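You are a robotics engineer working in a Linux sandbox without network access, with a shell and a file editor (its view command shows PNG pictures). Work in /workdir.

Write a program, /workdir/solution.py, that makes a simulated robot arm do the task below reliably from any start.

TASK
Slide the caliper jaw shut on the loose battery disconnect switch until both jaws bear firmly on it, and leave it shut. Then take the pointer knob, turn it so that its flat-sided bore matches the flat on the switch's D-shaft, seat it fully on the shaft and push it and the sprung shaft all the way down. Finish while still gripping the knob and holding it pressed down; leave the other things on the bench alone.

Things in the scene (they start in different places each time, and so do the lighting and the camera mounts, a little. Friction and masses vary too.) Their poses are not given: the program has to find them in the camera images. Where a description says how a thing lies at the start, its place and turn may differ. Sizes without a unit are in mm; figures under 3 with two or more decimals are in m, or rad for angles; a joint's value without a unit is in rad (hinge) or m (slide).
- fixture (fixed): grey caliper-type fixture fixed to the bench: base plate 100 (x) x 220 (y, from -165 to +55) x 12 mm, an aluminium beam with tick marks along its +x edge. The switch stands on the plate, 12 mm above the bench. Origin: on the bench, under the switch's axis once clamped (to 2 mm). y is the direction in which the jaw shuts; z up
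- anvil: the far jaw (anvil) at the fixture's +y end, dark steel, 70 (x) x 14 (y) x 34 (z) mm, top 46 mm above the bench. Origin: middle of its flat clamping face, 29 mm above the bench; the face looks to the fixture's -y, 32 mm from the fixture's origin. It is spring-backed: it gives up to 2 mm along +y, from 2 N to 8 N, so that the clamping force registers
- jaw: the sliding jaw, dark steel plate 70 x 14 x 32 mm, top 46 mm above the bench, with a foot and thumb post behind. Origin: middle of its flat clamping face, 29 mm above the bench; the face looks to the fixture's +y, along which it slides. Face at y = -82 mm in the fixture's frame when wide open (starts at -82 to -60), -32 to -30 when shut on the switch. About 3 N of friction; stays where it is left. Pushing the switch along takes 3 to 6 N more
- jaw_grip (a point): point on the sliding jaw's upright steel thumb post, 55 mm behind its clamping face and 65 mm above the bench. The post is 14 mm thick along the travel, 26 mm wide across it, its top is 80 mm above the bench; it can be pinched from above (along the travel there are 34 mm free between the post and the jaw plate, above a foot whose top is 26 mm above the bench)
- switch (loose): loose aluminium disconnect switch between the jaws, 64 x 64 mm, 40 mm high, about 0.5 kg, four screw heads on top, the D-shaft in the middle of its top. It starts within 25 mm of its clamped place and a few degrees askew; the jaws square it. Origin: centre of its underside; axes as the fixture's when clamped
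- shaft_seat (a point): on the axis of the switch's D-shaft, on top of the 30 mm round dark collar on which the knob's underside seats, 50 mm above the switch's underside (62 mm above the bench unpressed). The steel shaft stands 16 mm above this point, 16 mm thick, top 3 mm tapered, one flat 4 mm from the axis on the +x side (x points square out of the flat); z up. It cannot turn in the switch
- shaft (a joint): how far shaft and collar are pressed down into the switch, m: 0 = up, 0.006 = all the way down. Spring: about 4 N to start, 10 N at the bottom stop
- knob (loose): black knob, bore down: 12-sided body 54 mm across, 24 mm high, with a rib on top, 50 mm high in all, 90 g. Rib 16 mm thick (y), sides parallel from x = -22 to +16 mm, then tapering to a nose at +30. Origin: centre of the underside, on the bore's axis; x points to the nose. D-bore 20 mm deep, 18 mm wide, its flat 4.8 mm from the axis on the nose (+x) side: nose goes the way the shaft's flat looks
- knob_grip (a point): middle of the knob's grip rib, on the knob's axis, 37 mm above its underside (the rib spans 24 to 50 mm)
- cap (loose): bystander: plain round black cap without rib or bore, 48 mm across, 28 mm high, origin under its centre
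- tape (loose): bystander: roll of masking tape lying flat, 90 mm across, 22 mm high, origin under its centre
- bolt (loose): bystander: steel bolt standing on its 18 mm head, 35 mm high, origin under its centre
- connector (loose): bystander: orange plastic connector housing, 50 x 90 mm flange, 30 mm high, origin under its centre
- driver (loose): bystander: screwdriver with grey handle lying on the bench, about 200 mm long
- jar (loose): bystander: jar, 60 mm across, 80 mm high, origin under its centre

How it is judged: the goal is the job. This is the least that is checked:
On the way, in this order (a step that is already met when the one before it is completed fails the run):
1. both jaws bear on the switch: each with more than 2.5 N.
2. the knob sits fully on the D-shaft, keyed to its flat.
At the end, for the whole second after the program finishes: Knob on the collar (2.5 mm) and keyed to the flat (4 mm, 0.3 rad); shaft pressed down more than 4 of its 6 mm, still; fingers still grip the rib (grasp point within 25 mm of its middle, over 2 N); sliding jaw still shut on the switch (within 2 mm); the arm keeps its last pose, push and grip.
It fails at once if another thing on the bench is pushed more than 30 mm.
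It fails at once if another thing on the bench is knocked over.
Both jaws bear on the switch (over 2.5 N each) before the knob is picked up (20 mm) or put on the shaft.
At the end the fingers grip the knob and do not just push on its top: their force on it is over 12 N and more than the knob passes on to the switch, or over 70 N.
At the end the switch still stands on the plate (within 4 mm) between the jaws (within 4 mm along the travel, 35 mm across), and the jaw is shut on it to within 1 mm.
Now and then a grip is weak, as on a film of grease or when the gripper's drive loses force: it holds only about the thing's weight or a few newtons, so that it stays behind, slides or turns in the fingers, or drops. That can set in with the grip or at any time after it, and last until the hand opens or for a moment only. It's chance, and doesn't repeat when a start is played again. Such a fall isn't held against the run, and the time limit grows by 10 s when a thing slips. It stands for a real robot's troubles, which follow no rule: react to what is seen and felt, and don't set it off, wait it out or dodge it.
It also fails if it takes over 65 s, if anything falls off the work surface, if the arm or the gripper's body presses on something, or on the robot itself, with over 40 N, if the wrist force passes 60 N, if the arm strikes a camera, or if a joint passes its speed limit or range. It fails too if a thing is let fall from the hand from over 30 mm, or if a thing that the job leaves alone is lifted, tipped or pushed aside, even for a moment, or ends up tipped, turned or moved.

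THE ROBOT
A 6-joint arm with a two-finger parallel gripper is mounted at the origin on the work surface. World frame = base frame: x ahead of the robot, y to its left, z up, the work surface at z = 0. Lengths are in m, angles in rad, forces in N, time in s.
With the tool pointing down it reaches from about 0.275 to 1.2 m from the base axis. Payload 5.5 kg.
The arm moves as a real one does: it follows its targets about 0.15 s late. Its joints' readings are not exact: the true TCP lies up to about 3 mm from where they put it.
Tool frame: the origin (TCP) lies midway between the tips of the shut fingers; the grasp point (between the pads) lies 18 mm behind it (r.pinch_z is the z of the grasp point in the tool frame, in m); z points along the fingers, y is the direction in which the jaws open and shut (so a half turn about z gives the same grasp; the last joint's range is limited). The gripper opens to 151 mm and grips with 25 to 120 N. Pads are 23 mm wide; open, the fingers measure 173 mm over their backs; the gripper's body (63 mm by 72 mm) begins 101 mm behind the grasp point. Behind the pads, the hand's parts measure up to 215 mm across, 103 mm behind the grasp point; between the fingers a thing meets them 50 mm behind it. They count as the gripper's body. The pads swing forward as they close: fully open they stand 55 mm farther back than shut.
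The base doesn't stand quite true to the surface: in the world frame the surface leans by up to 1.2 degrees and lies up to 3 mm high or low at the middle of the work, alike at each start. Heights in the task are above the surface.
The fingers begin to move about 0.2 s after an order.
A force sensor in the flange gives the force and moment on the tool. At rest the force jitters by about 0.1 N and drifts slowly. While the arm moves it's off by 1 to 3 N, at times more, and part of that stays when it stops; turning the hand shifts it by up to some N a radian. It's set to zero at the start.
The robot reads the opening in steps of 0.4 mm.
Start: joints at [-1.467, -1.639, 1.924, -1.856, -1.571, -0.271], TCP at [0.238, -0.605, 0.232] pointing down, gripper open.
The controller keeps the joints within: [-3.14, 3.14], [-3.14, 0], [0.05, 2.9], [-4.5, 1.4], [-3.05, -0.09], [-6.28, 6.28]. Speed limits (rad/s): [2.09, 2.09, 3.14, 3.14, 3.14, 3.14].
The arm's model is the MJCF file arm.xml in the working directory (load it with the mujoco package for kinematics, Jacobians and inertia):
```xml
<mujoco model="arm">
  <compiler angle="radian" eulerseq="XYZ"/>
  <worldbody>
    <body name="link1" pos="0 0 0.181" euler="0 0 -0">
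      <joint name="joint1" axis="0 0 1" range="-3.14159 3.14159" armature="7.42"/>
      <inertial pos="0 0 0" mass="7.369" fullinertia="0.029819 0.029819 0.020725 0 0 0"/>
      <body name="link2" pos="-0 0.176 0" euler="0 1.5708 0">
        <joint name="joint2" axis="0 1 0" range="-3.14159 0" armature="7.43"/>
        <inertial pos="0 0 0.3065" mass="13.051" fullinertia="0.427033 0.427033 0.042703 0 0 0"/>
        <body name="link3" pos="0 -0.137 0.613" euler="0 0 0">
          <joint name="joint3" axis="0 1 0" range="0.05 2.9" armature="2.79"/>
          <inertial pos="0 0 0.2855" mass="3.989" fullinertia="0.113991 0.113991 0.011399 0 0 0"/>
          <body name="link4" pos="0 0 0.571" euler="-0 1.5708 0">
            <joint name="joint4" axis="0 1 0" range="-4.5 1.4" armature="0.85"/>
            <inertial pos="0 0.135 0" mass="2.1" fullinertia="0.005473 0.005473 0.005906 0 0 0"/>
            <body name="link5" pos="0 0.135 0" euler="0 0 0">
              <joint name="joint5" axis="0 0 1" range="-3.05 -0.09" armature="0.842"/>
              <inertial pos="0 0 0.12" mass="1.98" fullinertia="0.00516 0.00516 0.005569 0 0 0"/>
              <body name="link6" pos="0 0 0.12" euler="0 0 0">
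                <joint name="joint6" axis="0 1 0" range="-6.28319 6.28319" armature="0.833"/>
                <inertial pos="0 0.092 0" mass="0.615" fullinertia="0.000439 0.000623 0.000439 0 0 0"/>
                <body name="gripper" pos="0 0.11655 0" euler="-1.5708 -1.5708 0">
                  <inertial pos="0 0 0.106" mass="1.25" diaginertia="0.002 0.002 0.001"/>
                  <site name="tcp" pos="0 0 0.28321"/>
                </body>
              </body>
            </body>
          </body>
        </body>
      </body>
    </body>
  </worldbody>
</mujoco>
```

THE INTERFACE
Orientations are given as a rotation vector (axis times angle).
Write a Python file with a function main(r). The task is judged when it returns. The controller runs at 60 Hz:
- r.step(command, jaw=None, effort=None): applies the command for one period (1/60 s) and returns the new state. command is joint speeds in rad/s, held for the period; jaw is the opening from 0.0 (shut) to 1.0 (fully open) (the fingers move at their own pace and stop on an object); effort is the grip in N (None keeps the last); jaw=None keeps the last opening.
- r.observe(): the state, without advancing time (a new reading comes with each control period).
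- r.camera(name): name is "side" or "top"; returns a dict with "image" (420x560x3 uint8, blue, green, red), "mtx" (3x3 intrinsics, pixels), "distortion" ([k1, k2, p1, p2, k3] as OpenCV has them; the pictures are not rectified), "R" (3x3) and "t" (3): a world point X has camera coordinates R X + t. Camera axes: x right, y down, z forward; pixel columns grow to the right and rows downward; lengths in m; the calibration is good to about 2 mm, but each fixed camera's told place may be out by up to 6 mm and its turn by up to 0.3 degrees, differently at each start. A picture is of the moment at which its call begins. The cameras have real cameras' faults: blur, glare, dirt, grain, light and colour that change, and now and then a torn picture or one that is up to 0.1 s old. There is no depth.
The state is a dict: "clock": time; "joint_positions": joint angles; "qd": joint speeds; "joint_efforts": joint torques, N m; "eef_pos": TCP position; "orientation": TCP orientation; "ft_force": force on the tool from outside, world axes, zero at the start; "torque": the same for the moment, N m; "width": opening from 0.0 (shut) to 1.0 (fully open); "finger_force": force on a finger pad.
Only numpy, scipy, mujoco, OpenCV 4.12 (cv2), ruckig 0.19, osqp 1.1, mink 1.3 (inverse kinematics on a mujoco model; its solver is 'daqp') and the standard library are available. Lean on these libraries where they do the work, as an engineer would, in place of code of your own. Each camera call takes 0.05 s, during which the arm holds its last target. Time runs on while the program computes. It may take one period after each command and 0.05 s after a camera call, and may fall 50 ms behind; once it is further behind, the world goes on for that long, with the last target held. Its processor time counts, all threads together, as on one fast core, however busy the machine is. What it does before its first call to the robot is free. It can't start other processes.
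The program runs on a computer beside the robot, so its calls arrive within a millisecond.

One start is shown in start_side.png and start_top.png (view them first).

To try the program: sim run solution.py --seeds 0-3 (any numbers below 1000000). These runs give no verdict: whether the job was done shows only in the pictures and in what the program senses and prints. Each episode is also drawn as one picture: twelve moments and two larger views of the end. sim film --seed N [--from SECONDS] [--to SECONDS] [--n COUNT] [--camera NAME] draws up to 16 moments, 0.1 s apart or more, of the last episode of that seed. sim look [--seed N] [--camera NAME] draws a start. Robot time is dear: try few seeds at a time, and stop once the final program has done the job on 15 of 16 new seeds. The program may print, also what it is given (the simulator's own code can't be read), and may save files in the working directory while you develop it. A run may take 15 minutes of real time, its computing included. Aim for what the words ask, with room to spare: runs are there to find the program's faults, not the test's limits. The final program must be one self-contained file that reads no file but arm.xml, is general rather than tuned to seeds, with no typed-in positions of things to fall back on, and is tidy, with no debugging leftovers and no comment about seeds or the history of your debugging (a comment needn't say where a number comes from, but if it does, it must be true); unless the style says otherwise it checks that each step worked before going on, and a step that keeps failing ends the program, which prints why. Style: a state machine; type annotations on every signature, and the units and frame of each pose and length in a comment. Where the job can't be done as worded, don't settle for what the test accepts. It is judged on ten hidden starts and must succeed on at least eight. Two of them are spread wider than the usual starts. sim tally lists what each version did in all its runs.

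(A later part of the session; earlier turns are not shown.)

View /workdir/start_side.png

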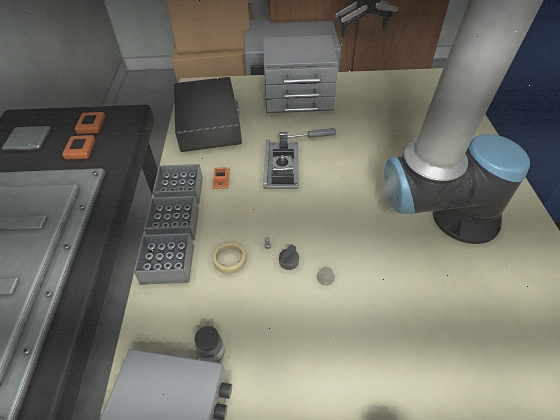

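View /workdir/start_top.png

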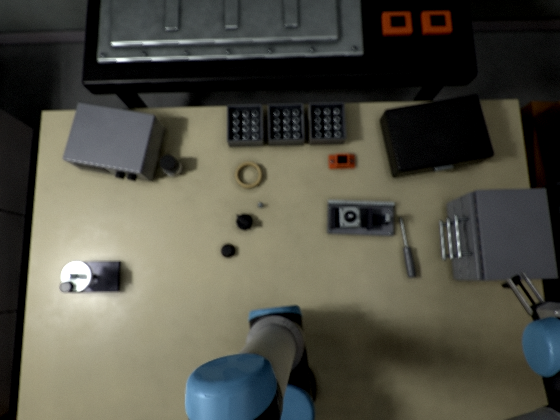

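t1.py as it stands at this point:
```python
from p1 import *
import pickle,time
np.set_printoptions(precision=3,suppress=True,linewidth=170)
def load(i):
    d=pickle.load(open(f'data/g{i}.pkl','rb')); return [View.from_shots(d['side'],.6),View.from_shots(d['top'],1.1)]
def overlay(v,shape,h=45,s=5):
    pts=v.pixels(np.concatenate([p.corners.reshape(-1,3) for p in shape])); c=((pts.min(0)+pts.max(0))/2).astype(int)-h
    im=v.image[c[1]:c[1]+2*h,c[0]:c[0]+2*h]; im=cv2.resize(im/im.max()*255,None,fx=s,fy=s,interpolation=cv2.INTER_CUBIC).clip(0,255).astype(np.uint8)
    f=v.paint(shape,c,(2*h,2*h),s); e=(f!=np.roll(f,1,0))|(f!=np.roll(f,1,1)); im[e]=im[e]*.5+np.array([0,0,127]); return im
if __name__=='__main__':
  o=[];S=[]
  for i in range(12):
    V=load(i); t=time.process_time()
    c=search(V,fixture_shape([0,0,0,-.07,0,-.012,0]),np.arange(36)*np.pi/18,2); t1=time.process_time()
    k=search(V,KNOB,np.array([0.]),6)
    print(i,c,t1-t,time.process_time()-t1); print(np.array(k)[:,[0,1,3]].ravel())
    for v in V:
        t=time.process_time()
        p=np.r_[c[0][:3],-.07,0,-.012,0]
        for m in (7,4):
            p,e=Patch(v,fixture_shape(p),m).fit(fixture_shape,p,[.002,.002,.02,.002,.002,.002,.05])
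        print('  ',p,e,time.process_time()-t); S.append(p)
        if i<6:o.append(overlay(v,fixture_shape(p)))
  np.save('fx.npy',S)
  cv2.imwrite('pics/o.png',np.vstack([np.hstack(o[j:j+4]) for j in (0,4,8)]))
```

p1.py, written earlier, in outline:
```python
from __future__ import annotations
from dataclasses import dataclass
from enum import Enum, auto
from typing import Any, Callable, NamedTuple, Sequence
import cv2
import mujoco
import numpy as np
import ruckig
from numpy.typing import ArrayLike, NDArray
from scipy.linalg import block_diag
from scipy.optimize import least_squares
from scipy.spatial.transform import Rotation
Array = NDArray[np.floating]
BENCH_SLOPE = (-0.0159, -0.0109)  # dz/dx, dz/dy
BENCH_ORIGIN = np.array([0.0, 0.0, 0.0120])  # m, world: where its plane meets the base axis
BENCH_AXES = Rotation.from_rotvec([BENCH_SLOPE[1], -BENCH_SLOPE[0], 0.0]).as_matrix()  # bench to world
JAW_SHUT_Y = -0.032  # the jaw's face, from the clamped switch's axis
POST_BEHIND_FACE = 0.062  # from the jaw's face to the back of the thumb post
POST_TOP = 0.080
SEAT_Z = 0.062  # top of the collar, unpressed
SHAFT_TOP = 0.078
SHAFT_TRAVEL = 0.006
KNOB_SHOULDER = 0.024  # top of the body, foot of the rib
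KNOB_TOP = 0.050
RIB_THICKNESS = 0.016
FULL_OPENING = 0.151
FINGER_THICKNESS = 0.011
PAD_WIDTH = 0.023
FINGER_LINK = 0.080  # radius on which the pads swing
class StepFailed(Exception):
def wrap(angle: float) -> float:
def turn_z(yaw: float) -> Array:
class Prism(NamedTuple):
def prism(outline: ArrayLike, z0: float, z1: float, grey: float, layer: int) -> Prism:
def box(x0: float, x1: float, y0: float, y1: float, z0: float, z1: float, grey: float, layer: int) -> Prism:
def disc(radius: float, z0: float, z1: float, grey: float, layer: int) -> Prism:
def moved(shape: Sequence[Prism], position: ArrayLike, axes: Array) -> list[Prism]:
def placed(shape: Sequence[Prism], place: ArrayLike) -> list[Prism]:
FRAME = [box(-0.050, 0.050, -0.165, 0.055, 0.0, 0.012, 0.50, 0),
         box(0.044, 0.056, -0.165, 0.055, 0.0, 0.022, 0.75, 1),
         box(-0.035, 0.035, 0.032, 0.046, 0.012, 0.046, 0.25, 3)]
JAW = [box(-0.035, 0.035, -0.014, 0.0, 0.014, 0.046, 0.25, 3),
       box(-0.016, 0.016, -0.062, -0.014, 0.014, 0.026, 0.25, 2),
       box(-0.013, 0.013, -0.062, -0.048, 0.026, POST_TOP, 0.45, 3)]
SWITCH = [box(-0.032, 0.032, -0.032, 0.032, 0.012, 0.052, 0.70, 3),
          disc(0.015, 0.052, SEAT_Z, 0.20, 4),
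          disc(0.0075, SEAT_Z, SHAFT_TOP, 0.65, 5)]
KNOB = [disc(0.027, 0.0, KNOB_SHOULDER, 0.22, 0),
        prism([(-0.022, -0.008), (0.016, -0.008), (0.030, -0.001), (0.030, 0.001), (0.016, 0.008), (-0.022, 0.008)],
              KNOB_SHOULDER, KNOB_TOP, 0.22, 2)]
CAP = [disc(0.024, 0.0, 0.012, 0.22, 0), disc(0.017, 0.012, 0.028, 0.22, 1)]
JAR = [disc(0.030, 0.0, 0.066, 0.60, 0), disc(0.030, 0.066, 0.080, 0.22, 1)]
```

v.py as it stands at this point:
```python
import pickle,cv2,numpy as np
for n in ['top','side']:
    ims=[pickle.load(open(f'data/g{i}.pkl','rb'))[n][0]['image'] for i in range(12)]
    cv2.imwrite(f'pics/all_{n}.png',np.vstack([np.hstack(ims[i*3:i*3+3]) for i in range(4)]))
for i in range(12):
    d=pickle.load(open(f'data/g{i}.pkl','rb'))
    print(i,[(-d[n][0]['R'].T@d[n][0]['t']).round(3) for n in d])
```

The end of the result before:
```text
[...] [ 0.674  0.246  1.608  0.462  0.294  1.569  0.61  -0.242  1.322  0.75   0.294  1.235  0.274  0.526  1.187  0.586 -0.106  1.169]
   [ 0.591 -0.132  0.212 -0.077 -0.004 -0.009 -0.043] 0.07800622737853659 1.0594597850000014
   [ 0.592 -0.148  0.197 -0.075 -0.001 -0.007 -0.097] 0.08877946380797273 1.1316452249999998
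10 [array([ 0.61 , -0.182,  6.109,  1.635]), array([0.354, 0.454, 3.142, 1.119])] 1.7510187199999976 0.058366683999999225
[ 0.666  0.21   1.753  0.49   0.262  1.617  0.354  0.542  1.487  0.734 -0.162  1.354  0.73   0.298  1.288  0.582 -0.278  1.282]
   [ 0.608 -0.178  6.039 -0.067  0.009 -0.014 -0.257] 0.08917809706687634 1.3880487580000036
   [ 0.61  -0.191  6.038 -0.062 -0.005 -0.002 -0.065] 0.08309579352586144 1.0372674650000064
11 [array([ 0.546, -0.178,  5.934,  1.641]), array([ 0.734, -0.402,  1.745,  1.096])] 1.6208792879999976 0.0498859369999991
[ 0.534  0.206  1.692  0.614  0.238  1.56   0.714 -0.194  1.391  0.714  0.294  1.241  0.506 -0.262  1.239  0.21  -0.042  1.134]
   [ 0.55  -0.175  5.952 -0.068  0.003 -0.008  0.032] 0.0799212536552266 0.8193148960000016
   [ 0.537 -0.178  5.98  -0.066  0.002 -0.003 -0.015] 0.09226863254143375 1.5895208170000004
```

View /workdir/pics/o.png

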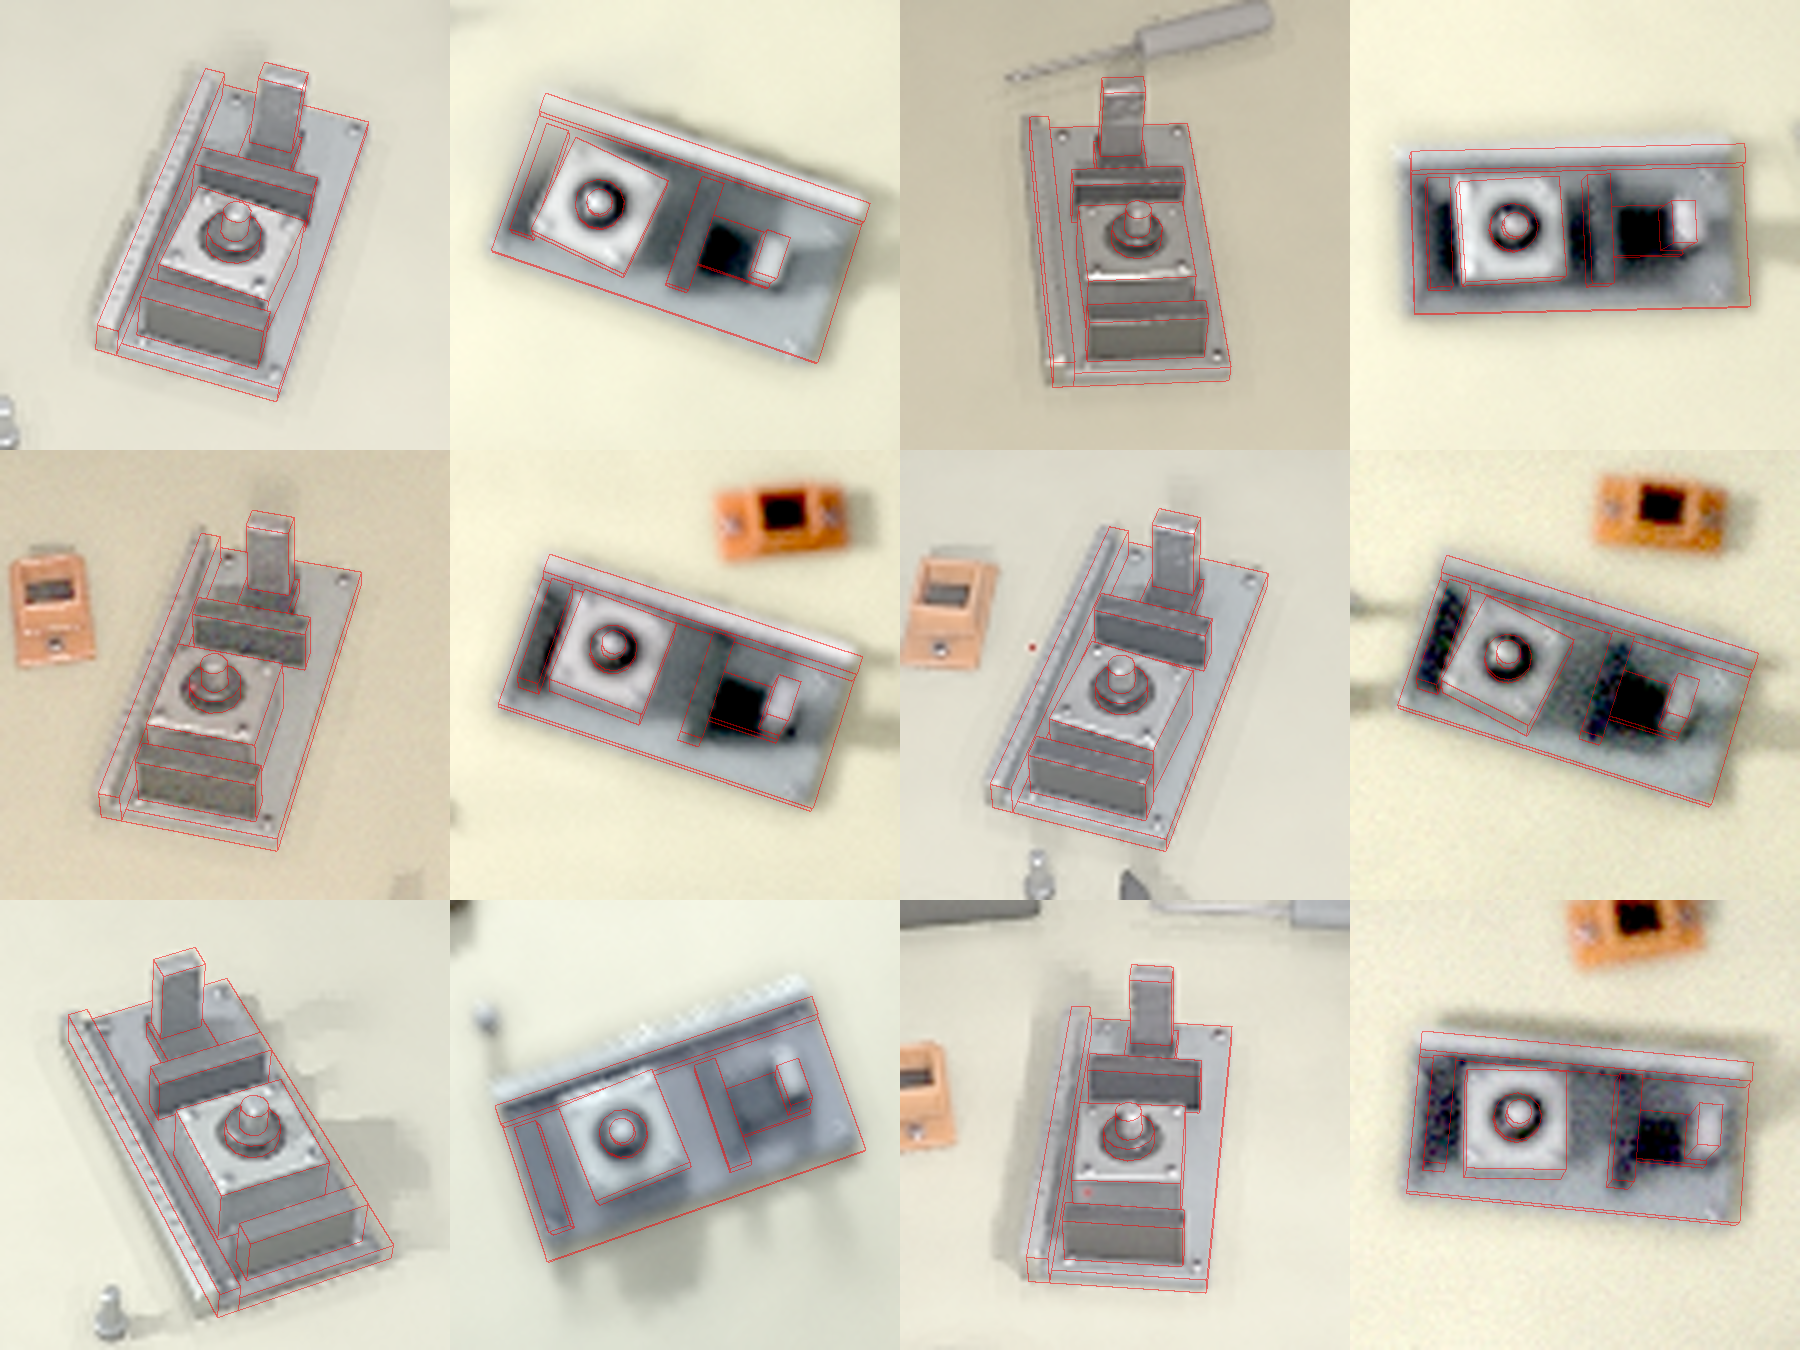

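```bash
cd /workdir; cat > t2.py <<'E'
from t1 import *
import p1
S=np.load('fx.npy').reshape(12,2,7)
R=[]
for i in (0,1,2,3,4,5,6,7,8,11):
    v=load(i)[0]
    def b(p):
        fr=[FRAME[0],box(p[7],p[8],-.165,.055,0,p[9],.75,1),FRAME[2]]
        j=[JAW[0],box(-p[10],p[10],-.062,-.014,.014,.026,.25,2),JAW[2]]
        return placed(fr+placed(j,(0,p[3],0))+placed(SWITCH,p[4:7]),p[:3])
    p=np.r_[S[i,0],.044,.056,.022,.016]
    p,e=Patch(v,b(p),4).fit(b,p,[.001,.001,.01,.001,.001,.001,.03,.001,.001,.002,.001],15)
    R.append(p[7:]*1e3); ee=[]
    for bl in (.3,.45,.6,.8): v.blur=bl; ee.append(Patch(v,b(p),4).misfit(b(p)))
    print(i,p,e,np.array(ee))
print(np.median(R,0))
o=[]
for i in range(12):
    V=load(i); k=search(V,KNOB,np.array([0.]),3)
    for n,c in enumerate(k):
      for v in V[:1]:
        t=time.process_time()
        P=Patch(v,knob_shape(c),7); p,_=P.fit(lambda x:knob_shape([*x,0]),c[:2],[.002,.002])
        P=Patch(v,placed([disc(.029,0,.05,0,0)],[*p,0]),3)
        ys=np.arange(24)*np.pi/12; m=np.array([P.misfit(knob_shape([*p,y])) for y in ys]); y=ys[m.argmin()]
        a,ea=P.fit(knob_shape,[*p,y],[.001,.001,.08]); b_,eb=P.fit(knob_shape,a+[0,0,np.pi],[.001,.001,.08])
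        cp,ec=P.fit(lambda x:placed(CAP,[*x,0]),p,[.001,.001])
        print(i,n,a,'%.4f flip %.4f cap %.4f  t%.2f'%(ea,eb,ec,time.process_time()-t))
        if n==0:o.append(overlay(v,knob_shape(a),20,7))
        if n==1:o.append(overlay(v,placed(CAP,[*cp,0]),20,7))
cv2.imwrite('pics/o.png',np.vstack([np.hstack(o[j:j+6]) for j in (0,6,12,18)]))
E
OMP_NUM_THREADS=1 OPENBLAS_NUM_THREADS=1 python t2.py
```

View /workdir/pics/o.png

```text
0 [ 0.445 -0.006  5.946 -0.061 -0.001 -0.005 -0.082  0.047  0.058  0.032  0.015] 0.08402273071921189 [0.085 0.083 0.083 0.085]
1 [ 0.468 -0.101  0.055 -0.072  0.002 -0.015  0.008  0.046  0.061  0.022  0.015] 0.07808090535355681 [0.071 0.072 0.075 0.081]
2 [ 0.605 -0.046  5.99  -0.073  0.003 -0.01  -0.005  0.044  0.056  0.022  0.016] 0.08040906095049612 [0.083 0.081 0.08  0.081]
3 [ 0.612 -0.001  5.994 -0.072 -0.004 -0.008 -0.067  0.043  0.057  0.021  0.016] 0.07498939580181642 [0.077 0.075 0.074 0.076]
4 [ 0.448  0.06   0.319 -0.074  0.003 -0.016 -0.004  0.039  0.049  0.019  0.018] 0.0965419920123209 [0.097 0.096 0.097 0.1  ]
5 [ 0.603 -0.093  6.192 -0.081  0.001 -0.015  0.026  0.042  0.048  0.028  0.015] 0.06239332940032542 [0.061 0.061 0.062 0.066]
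6 [ 0.519 -0.009  6.138 -0.07  -0.005 -0.003 -0.057  0.048  0.052  0.016  0.016] 0.09046384955538803 [0.095 0.093 0.093 0.096]
7 [ 0.509  0.09   6.094 -0.075  0.002 -0.011 -0.032  0.047  0.06   0.033  0.015] 0.09301801715232903 [0.094 0.092 0.091 0.092]
8 [ 0.459 -0.032  0.201 -0.077 -0.005 -0.01  -0.041  0.05   0.061  0.021  0.016] 0.0689679035158724 [0.065 0.065 0.066 0.07 ]
11 [ 0.55  -0.175  5.956 -0.067  0.003 -0.008  0.044  0.046  0.061  0.021  0.016] 0.07394963971344184 [0.071 0.07  0.071 0.075]
[46.078 57.548 21.505 15.782]
0 0 [0.537 0.297 4.427] 0.0673 flip 0.0726 cap 0.1100  t0.19
0 1 [0.439 0.293 5.867] 0.1176 flip 0.0977 cap 0.0639  t0.27
Traceback (most recent call last):
  File "/workdir/t2.py", line 23, in <module>
    P=Patch(v,knob_shape(c),7); p,_=P.fit(lambda x:knob_shape([*x,0]),c[:2],[.002,.002])
  File "/workdir/p1.py", line 199, in __init__
    raise StepFailed("what is looked for is outside the picture")
p1.StepFailed: what is looked for is outside the picture
```

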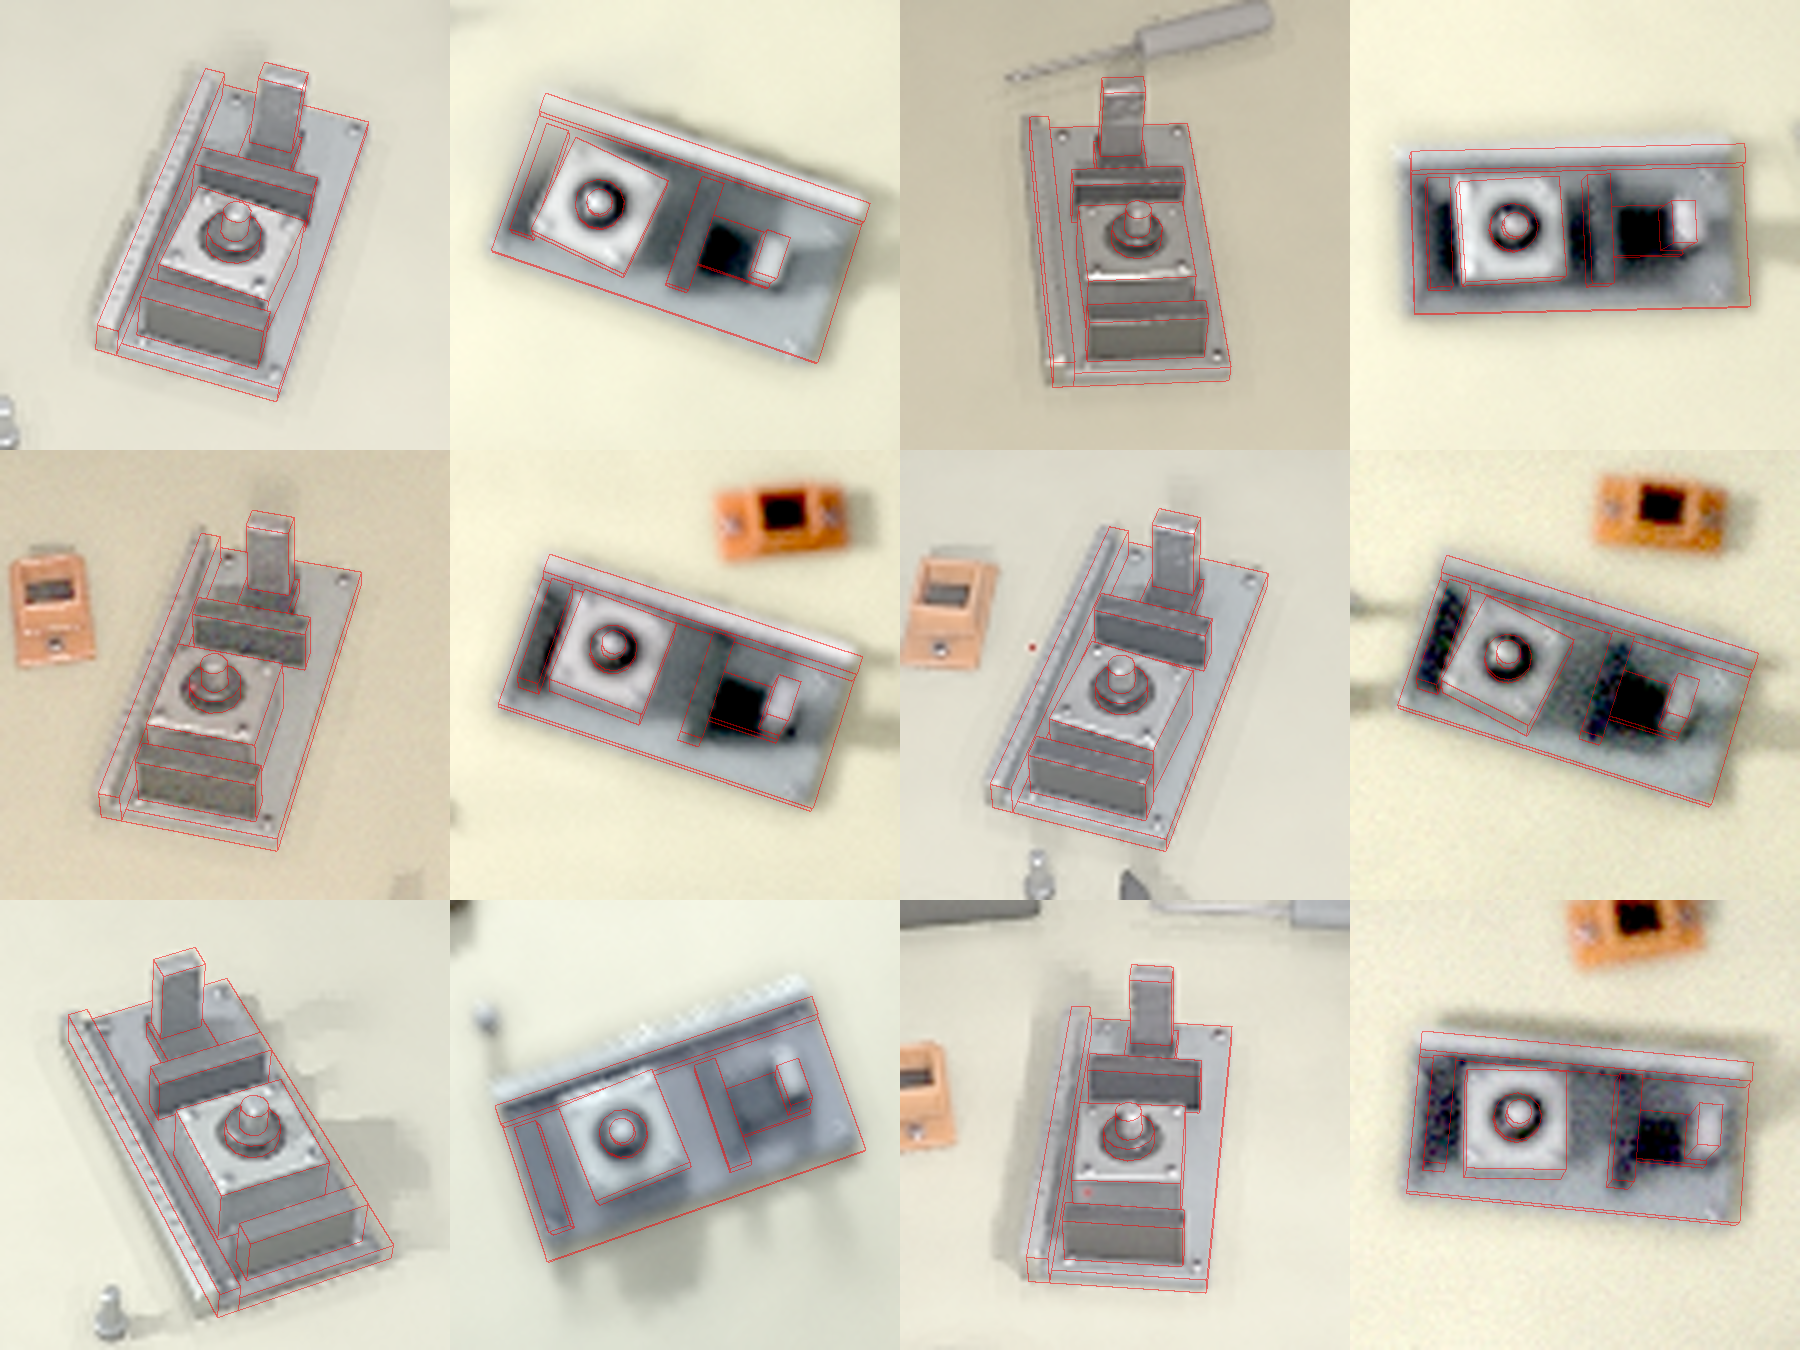

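```bash
cd /workdir; cat > t3.py <<'E'
from t1 import *
def resim(P,shape,n=280):
    r=P.residual(shape).reshape(P.mask.sum(),-1); im=np.zeros((*P.mask.shape,3)); im[P.mask]=r
    return cv2.resize((128+im*100).clip(0,255).astype(np.uint8),(n,n),interpolation=cv2.INTER_NEAREST)
if __name__=='__main__':
  o=[]
  for i in range(12):
    V=load(i); k=search(V,KNOB,np.array([0.]),2)
    for n,c in enumerate(k):
      for v in V[:1]:
        t=time.process_time()
        P=Patch(v,knob_shape(c),7); p,_=P.fit(lambda x:knob_shape([*x,0]),c[:2],[.002,.002])
        P=Patch(v,placed([disc(.029,0,.05,0,0)],[*p,0]),3)
        ys=np.arange(24)*np.pi/12; m=np.array([P.misfit(knob_shape([*p,y])) for y in ys]); y=ys[m.argmin()]
        a,ea=P.fit(knob_shape,[*p,y],[.001,.001,.08]); b_,eb=P.fit(knob_shape,a+[0,0,np.pi],[.001,.001,.08])
        cp,ec=P.fit(lambda x:placed(CAP,[*x,0]),p,[.001,.001])
        print(i,n,a,'%.4f flip %.4f cap %.4f  t%.2f'%(ea,eb,ec,time.process_time()-t))
        if n==0:o+=[overlay(v,knob_shape(a),20,7),resim(P,knob_shape(a))]
  cv2.imwrite('pics/o.png',np.vstack([np.hstack(o[j:j+6]) for j in (0,6,12,18)]))
  d=pickle.load(open('data/g0.pkl','rb'))['side']; print(np.mean([x['image'][:,:,1] for x in d],0)[322:326,272:292].round())
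E
OMP_NUM_THREADS=1 OPENBLAS_NUM_THREADS=1 python t3.py
```

View /workdir/pics/o.png

```text
0 0 [0.537 0.297 4.427] 0.0673 flip 0.0726 cap 0.1100  t0.14
0 1 [0.439 0.293 5.867] 0.1176 flip 0.0977 cap 0.0639  t0.24
1 0 [0.518 0.204 1.718] 0.0437 flip 0.0479 cap 0.0945  t0.17
1 1 [0.631 0.195 3.487] 0.0934 flip 0.1007 cap 0.0557  t0.16
2 0 [0.511 0.128 4.48 ] 0.0478 flip 0.0538 cap 0.1068  t0.12
2 1 [0.497 0.28  3.164] 0.1056 flip 0.1087 cap 0.0636  t0.21
3 0 [0.592 0.144 5.022] 0.0446 flip 0.0508 cap 0.1113  t0.13
3 1 [0.518 0.231 5.968] 0.0936 flip 0.0985 cap 0.0539  t0.20
4 0 [0.565 0.3   5.442] 0.0570 flip 0.0658 cap 0.1160  t0.22
4 1 [0.628 0.179 6.014] 0.0960 flip 0.0963 cap 0.0689  t0.19
5 0 [0.636 0.325 2.169] 0.0476 flip 0.0536 cap 0.1013  t0.18
5 1 [0.46  0.241 6.099] 0.1102 flip 0.1068 cap 0.0792  t0.17
6 0 [0.5   0.282 0.066] 0.0447 flip 0.0551 cap 0.1028  t0.19
6 1 [0.542 0.206 0.01 ] 0.0847 flip 0.0923 cap 0.0703  t0.18
7 0 [0.45  0.349 1.29 ] 0.0578 flip 0.0689 cap 0.1157  t0.28
7 1 [0.615 0.261 3.444] 0.1009 flip 0.1078 cap 0.0536  t0.25
8 0 [0.616 0.271 4.246] 0.0594 flip 0.0648 cap 0.1115  t0.21
8 1 [0.432 0.223 3.006] 0.0918 flip 0.0957 cap 0.0494  t0.24
9 0 [0.672 0.255 1.538] 0.0652 flip 0.0755 cap 0.1031  t0.22
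9 1 [ 0.461  0.293 -0.023] 0.1075 flip 0.1132 cap 0.0725  t0.17
10 0 [0.665 0.218 1.965] 0.0602 flip 0.0581 cap 0.0894  t0.24
10 1 [0.491 0.27  3.188] 0.1002 flip 0.1085 cap 0.0556  t0.23
11 0 [0.541 0.213 5.349] 0.0615 flip 0.0682 cap 0.1093  t0.19
11 1 [ 0.623  0.239 -0.096] 0.0992 flip 0.1072 cap 0.0525  t0.19
[[200. 192. 194. 191. 190. 191. 185. 155. 154.  64.  74.  74.  65.  55.  54.  52.  74.  86.  85.  85.]
 [201. 194. 195. 193. 191. 182. 187. 156. 118.  38.  76.  75.  72.  67.  61.  50.  82.  85.  85.  85.]
 [200. 194. 195. 195. 191. 183. 187. 154. 122.  33.  74.  73.  74.  66.  66.  66.  86.  84.  84.  85.]
 [200. 194. 194. 196. 183. 184. 186. 156. 140.  60.  67.  73.  74.  66.  64.  84.  83.  83.  83.  84.]]
```

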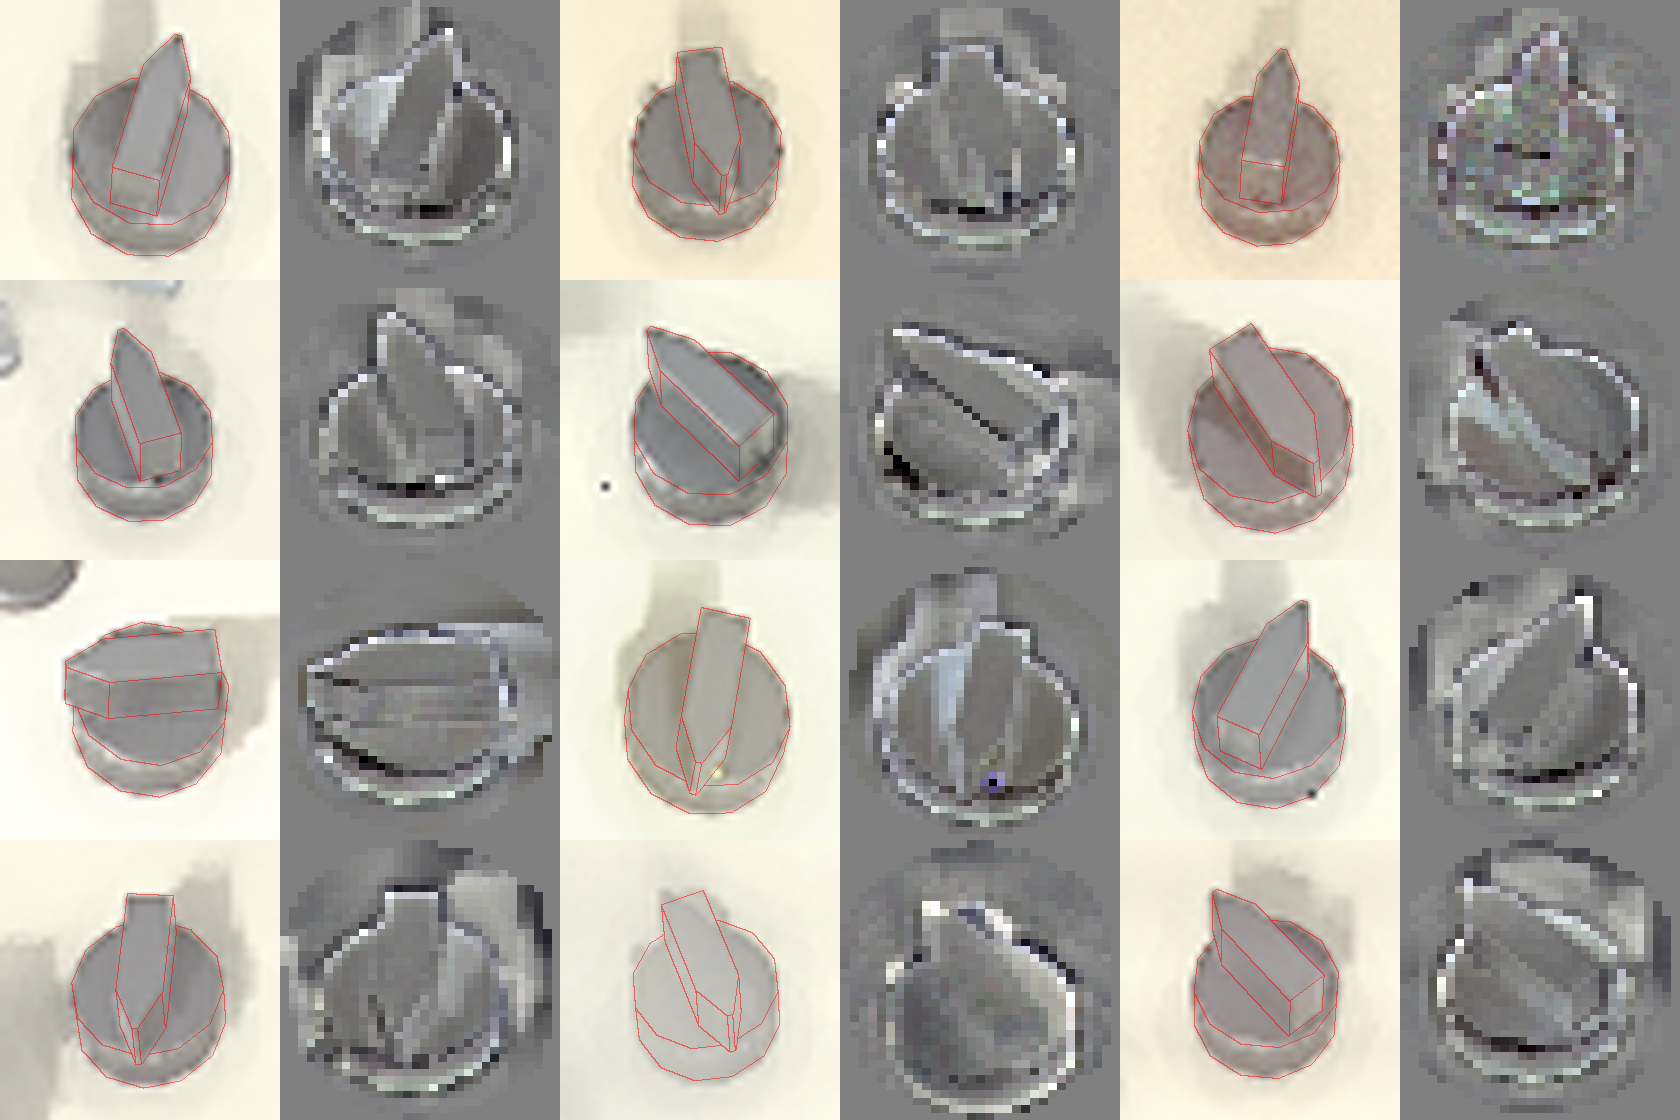

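```bash
cd /workdir; cat > t4.py <<'E'
from t1 import *
import p1
D=[pickle.load(open(f'data/g{i}.pkl','rb')) for i in range(12)]
T=np.array([[0.537,0.297,4.427],[0.518,0.204,1.718],[0.511,0.128,4.48],[0.592,0.144,5.022],[0.565,0.3,5.442],[0.636,0.325,2.169],[0.5,0.282,0.066],[0.45,0.349,1.29],[0.616,0.271,4.246],[0.672,0.255,1.538],[.665,.218,5.2],[0.541,0.213,5.349]])
def mk(sh,pre,bl,pw):
    v=View.from_shots(sh,bl); im=v.image**2
    if pre: im=cv2.GaussianBlur(im,(0,0),pre)
    v.image=im**pw; return v
class P2(Patch):
    def residual(self, shape):
        w, h = self.size
        greys = np.repeat([p.grey for p in shape], [face_count(p) for p in shape])
        count = len(greys) + 1
        faces = self.view.paint(shape, self.corner, self.size, self.SCALE)
        cover = np.bincount((self.cell * count + faces).ravel(), minlength=w * h * count)
        cover = cover.reshape(h, w, count).astype(np.float32) / self.SCALE ** 2
        cover = cv2.GaussianBlur(cover, (0, 0), self.view.blur)[self.mask]
        yy,xx=np.nonzero(self.mask); g=np.c_[xx/w-.5,yy/h-.5]
        basis = np.c_[cover[:, 1:], cover[:, :1] * self.background,(1-cover[:,:1])*g].astype(float)
        alike = greys[:, None] == greys
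        pull = block_diag(self.LIKENESS * (np.eye(count - 1) - alike / alike.sum(1)), self.background_pull,np.eye(2))
        colours = np.linalg.solve(basis.T @ basis + pull + 1e-6 * np.eye(len(pull)), basis.T @ self.colours)
        return (basis @ colours - self.colours).ravel() / self.contrast
def run(cam,pre,bl,pw,C=Patch,grid=4,lk=4,mg=3):
    out=[];E=[];Y=[]; C.GRID=grid;C.LIKENESS=lk
    for i in range(12):
        v=mk(D[i][cam],pre,bl,pw); p=T[i]
        if cam=='top': p=np.r_[C(v,knob_shape(p),6).fit(lambda x:knob_shape([*x,p[2]]),p[:2],[.002,.002])[0],p[2]]
        P=C(v,placed([disc(.029,0,.05,0,0)],p),mg)
        a,ea=P.fit(knob_shape,p,[.001,.001,.08]); b,eb=P.fit(knob_shape,a+[0,0,np.pi],[.001,.001,.08])
        out.append(eb/ea-1);E.append(ea);Y.append(a[2]-p[2])
    print(cam,pre,bl,pw,C.__name__,grid,lk,mg,np.round(out,2),'%.3f'%np.mean(E),'%.2f'%np.std(Y))
for a in [(0,.6,.5),(0,.3,.5),(0,.3,1),(.6,.6,.5),(.6,.5,1),(.8,.75,.5),(.8,.75,1),(.6,.6,.2)]: run('side',*a)
for g,l in((4,4),(6,1),(7,.3),(4,1)): run('side',.6,.55,.5,P2,g,l)
run('side',.6,.55,.5,P2,6,1,2)
for a in [(0,1.1,.5),(0,.8,.5),(0,1.4,.5),(0,1.1,.2)]: run('top',*a,P2,6,1)
E
OMP_NUM_THREADS=1 OPENBLAS_NUM_THREADS=1 python t4.py
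```

```text
side 0 0.6 0.5 Patch 4 4 3 [ 0.08  0.1   0.12  0.15  0.15  0.13  0.24  0.2   0.09  0.17 -0.01  0.1 ] 0.055 0.01
side 0 0.3 0.5 Patch 4 4 3 [0.1  0.13 0.2  0.27 0.23 0.22 0.42 0.27 0.17 0.23 0.01 0.14] 0.049 0.01
side 0 0.3 1 Patch 4 4 3 [0.13 0.11 0.22 0.27 0.28 0.26 0.41 0.27 0.17 0.24 0.01 0.13] 0.045 0.01
side 0.6 0.6 0.5 Patch 4 4 3 [0.1  0.2  0.28 0.35 0.27 0.24 0.49 0.23 0.17 0.28 0.01 0.16] 0.034 0.02
side 0.6 0.5 1 Patch 4 4 3 [0.11 0.17 0.31 0.33 0.36 0.33 0.47 0.31 0.17 0.28 0.02 0.13] 0.033 0.02
side 0.8 0.75 0.5 Patch 4 4 3 [ 0.09  0.19  0.33  0.35  0.28  0.22  0.55  0.22  0.19  0.28 -0.    0.18] 0.028 0.01
side 0.8 0.75 1 Patch 4 4 3 [ 0.1   0.13  0.33  0.3   0.36  0.33  0.48  0.32  0.18  0.28 -0.    0.14] 0.028 0.02
side 0.6 0.6 0.2 Patch 4 4 3 [0.09 0.2  0.26 0.31 0.22 0.18 0.52 0.2  0.16 0.27 0.01 0.17] 0.035 0.02
side 0.6 0.55 0.5 P2 4 4 3 [ 0.17  0.23  0.3   0.38  0.35  0.33  0.55  0.34  0.3   0.32 -0.    0.2 ] 0.029 0.01
side 0.6 0.55 0.5 P2 6 1 3 [0.19 0.27 0.37 0.5  0.34 0.45 0.52 0.45 0.54 0.57 0.09 0.36] 0.021 0.02
side 0.6 0.55 0.5 P2 7 0.3 3 [0.25 0.3  0.36 0.58 0.35 0.57 0.51 0.52 0.65 0.69 0.29 0.35] 0.019 0.02
side 0.6 0.55 0.5 P2 4 1 3 [ 0.19  0.23  0.32  0.36  0.39  0.4   0.55  0.37  0.41  0.39 -0.05  0.19] 0.026 0.01
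side 0.6 0.55 0.5 P2 6 1 2 [0.19 0.28 0.35 0.45 0.35 0.46 0.67 0.4  0.57 0.66 0.19 0.32] 0.024 0.02
top 0 1.1 0.5 P2 6 1 3 [0.51 0.46 0.18 0.14 0.26 0.08 0.3  0.14 0.15 0.18 0.12 0.07] 0.019 0.04
top 0 0.8 0.5 P2 6 1 3 [0.54 0.43 0.26 0.16 0.21 0.14 0.29 0.15 0.18 0.24 0.12 0.09] 0.022 0.03
top 0 1.4 0.5 P2 6 1 3 [0.29 0.32 0.15 0.1  0.21 0.01 0.25 0.14 0.09 0.12 0.13 0.03] 0.019 0.04
top 0 1.1 0.2 P2 6 1 3 [ 0.44  0.37  0.05  0.08 -0.06  0.01  0.25 -0.1   0.04  0.18 -0.12  0.06] 0.038 0.05
```

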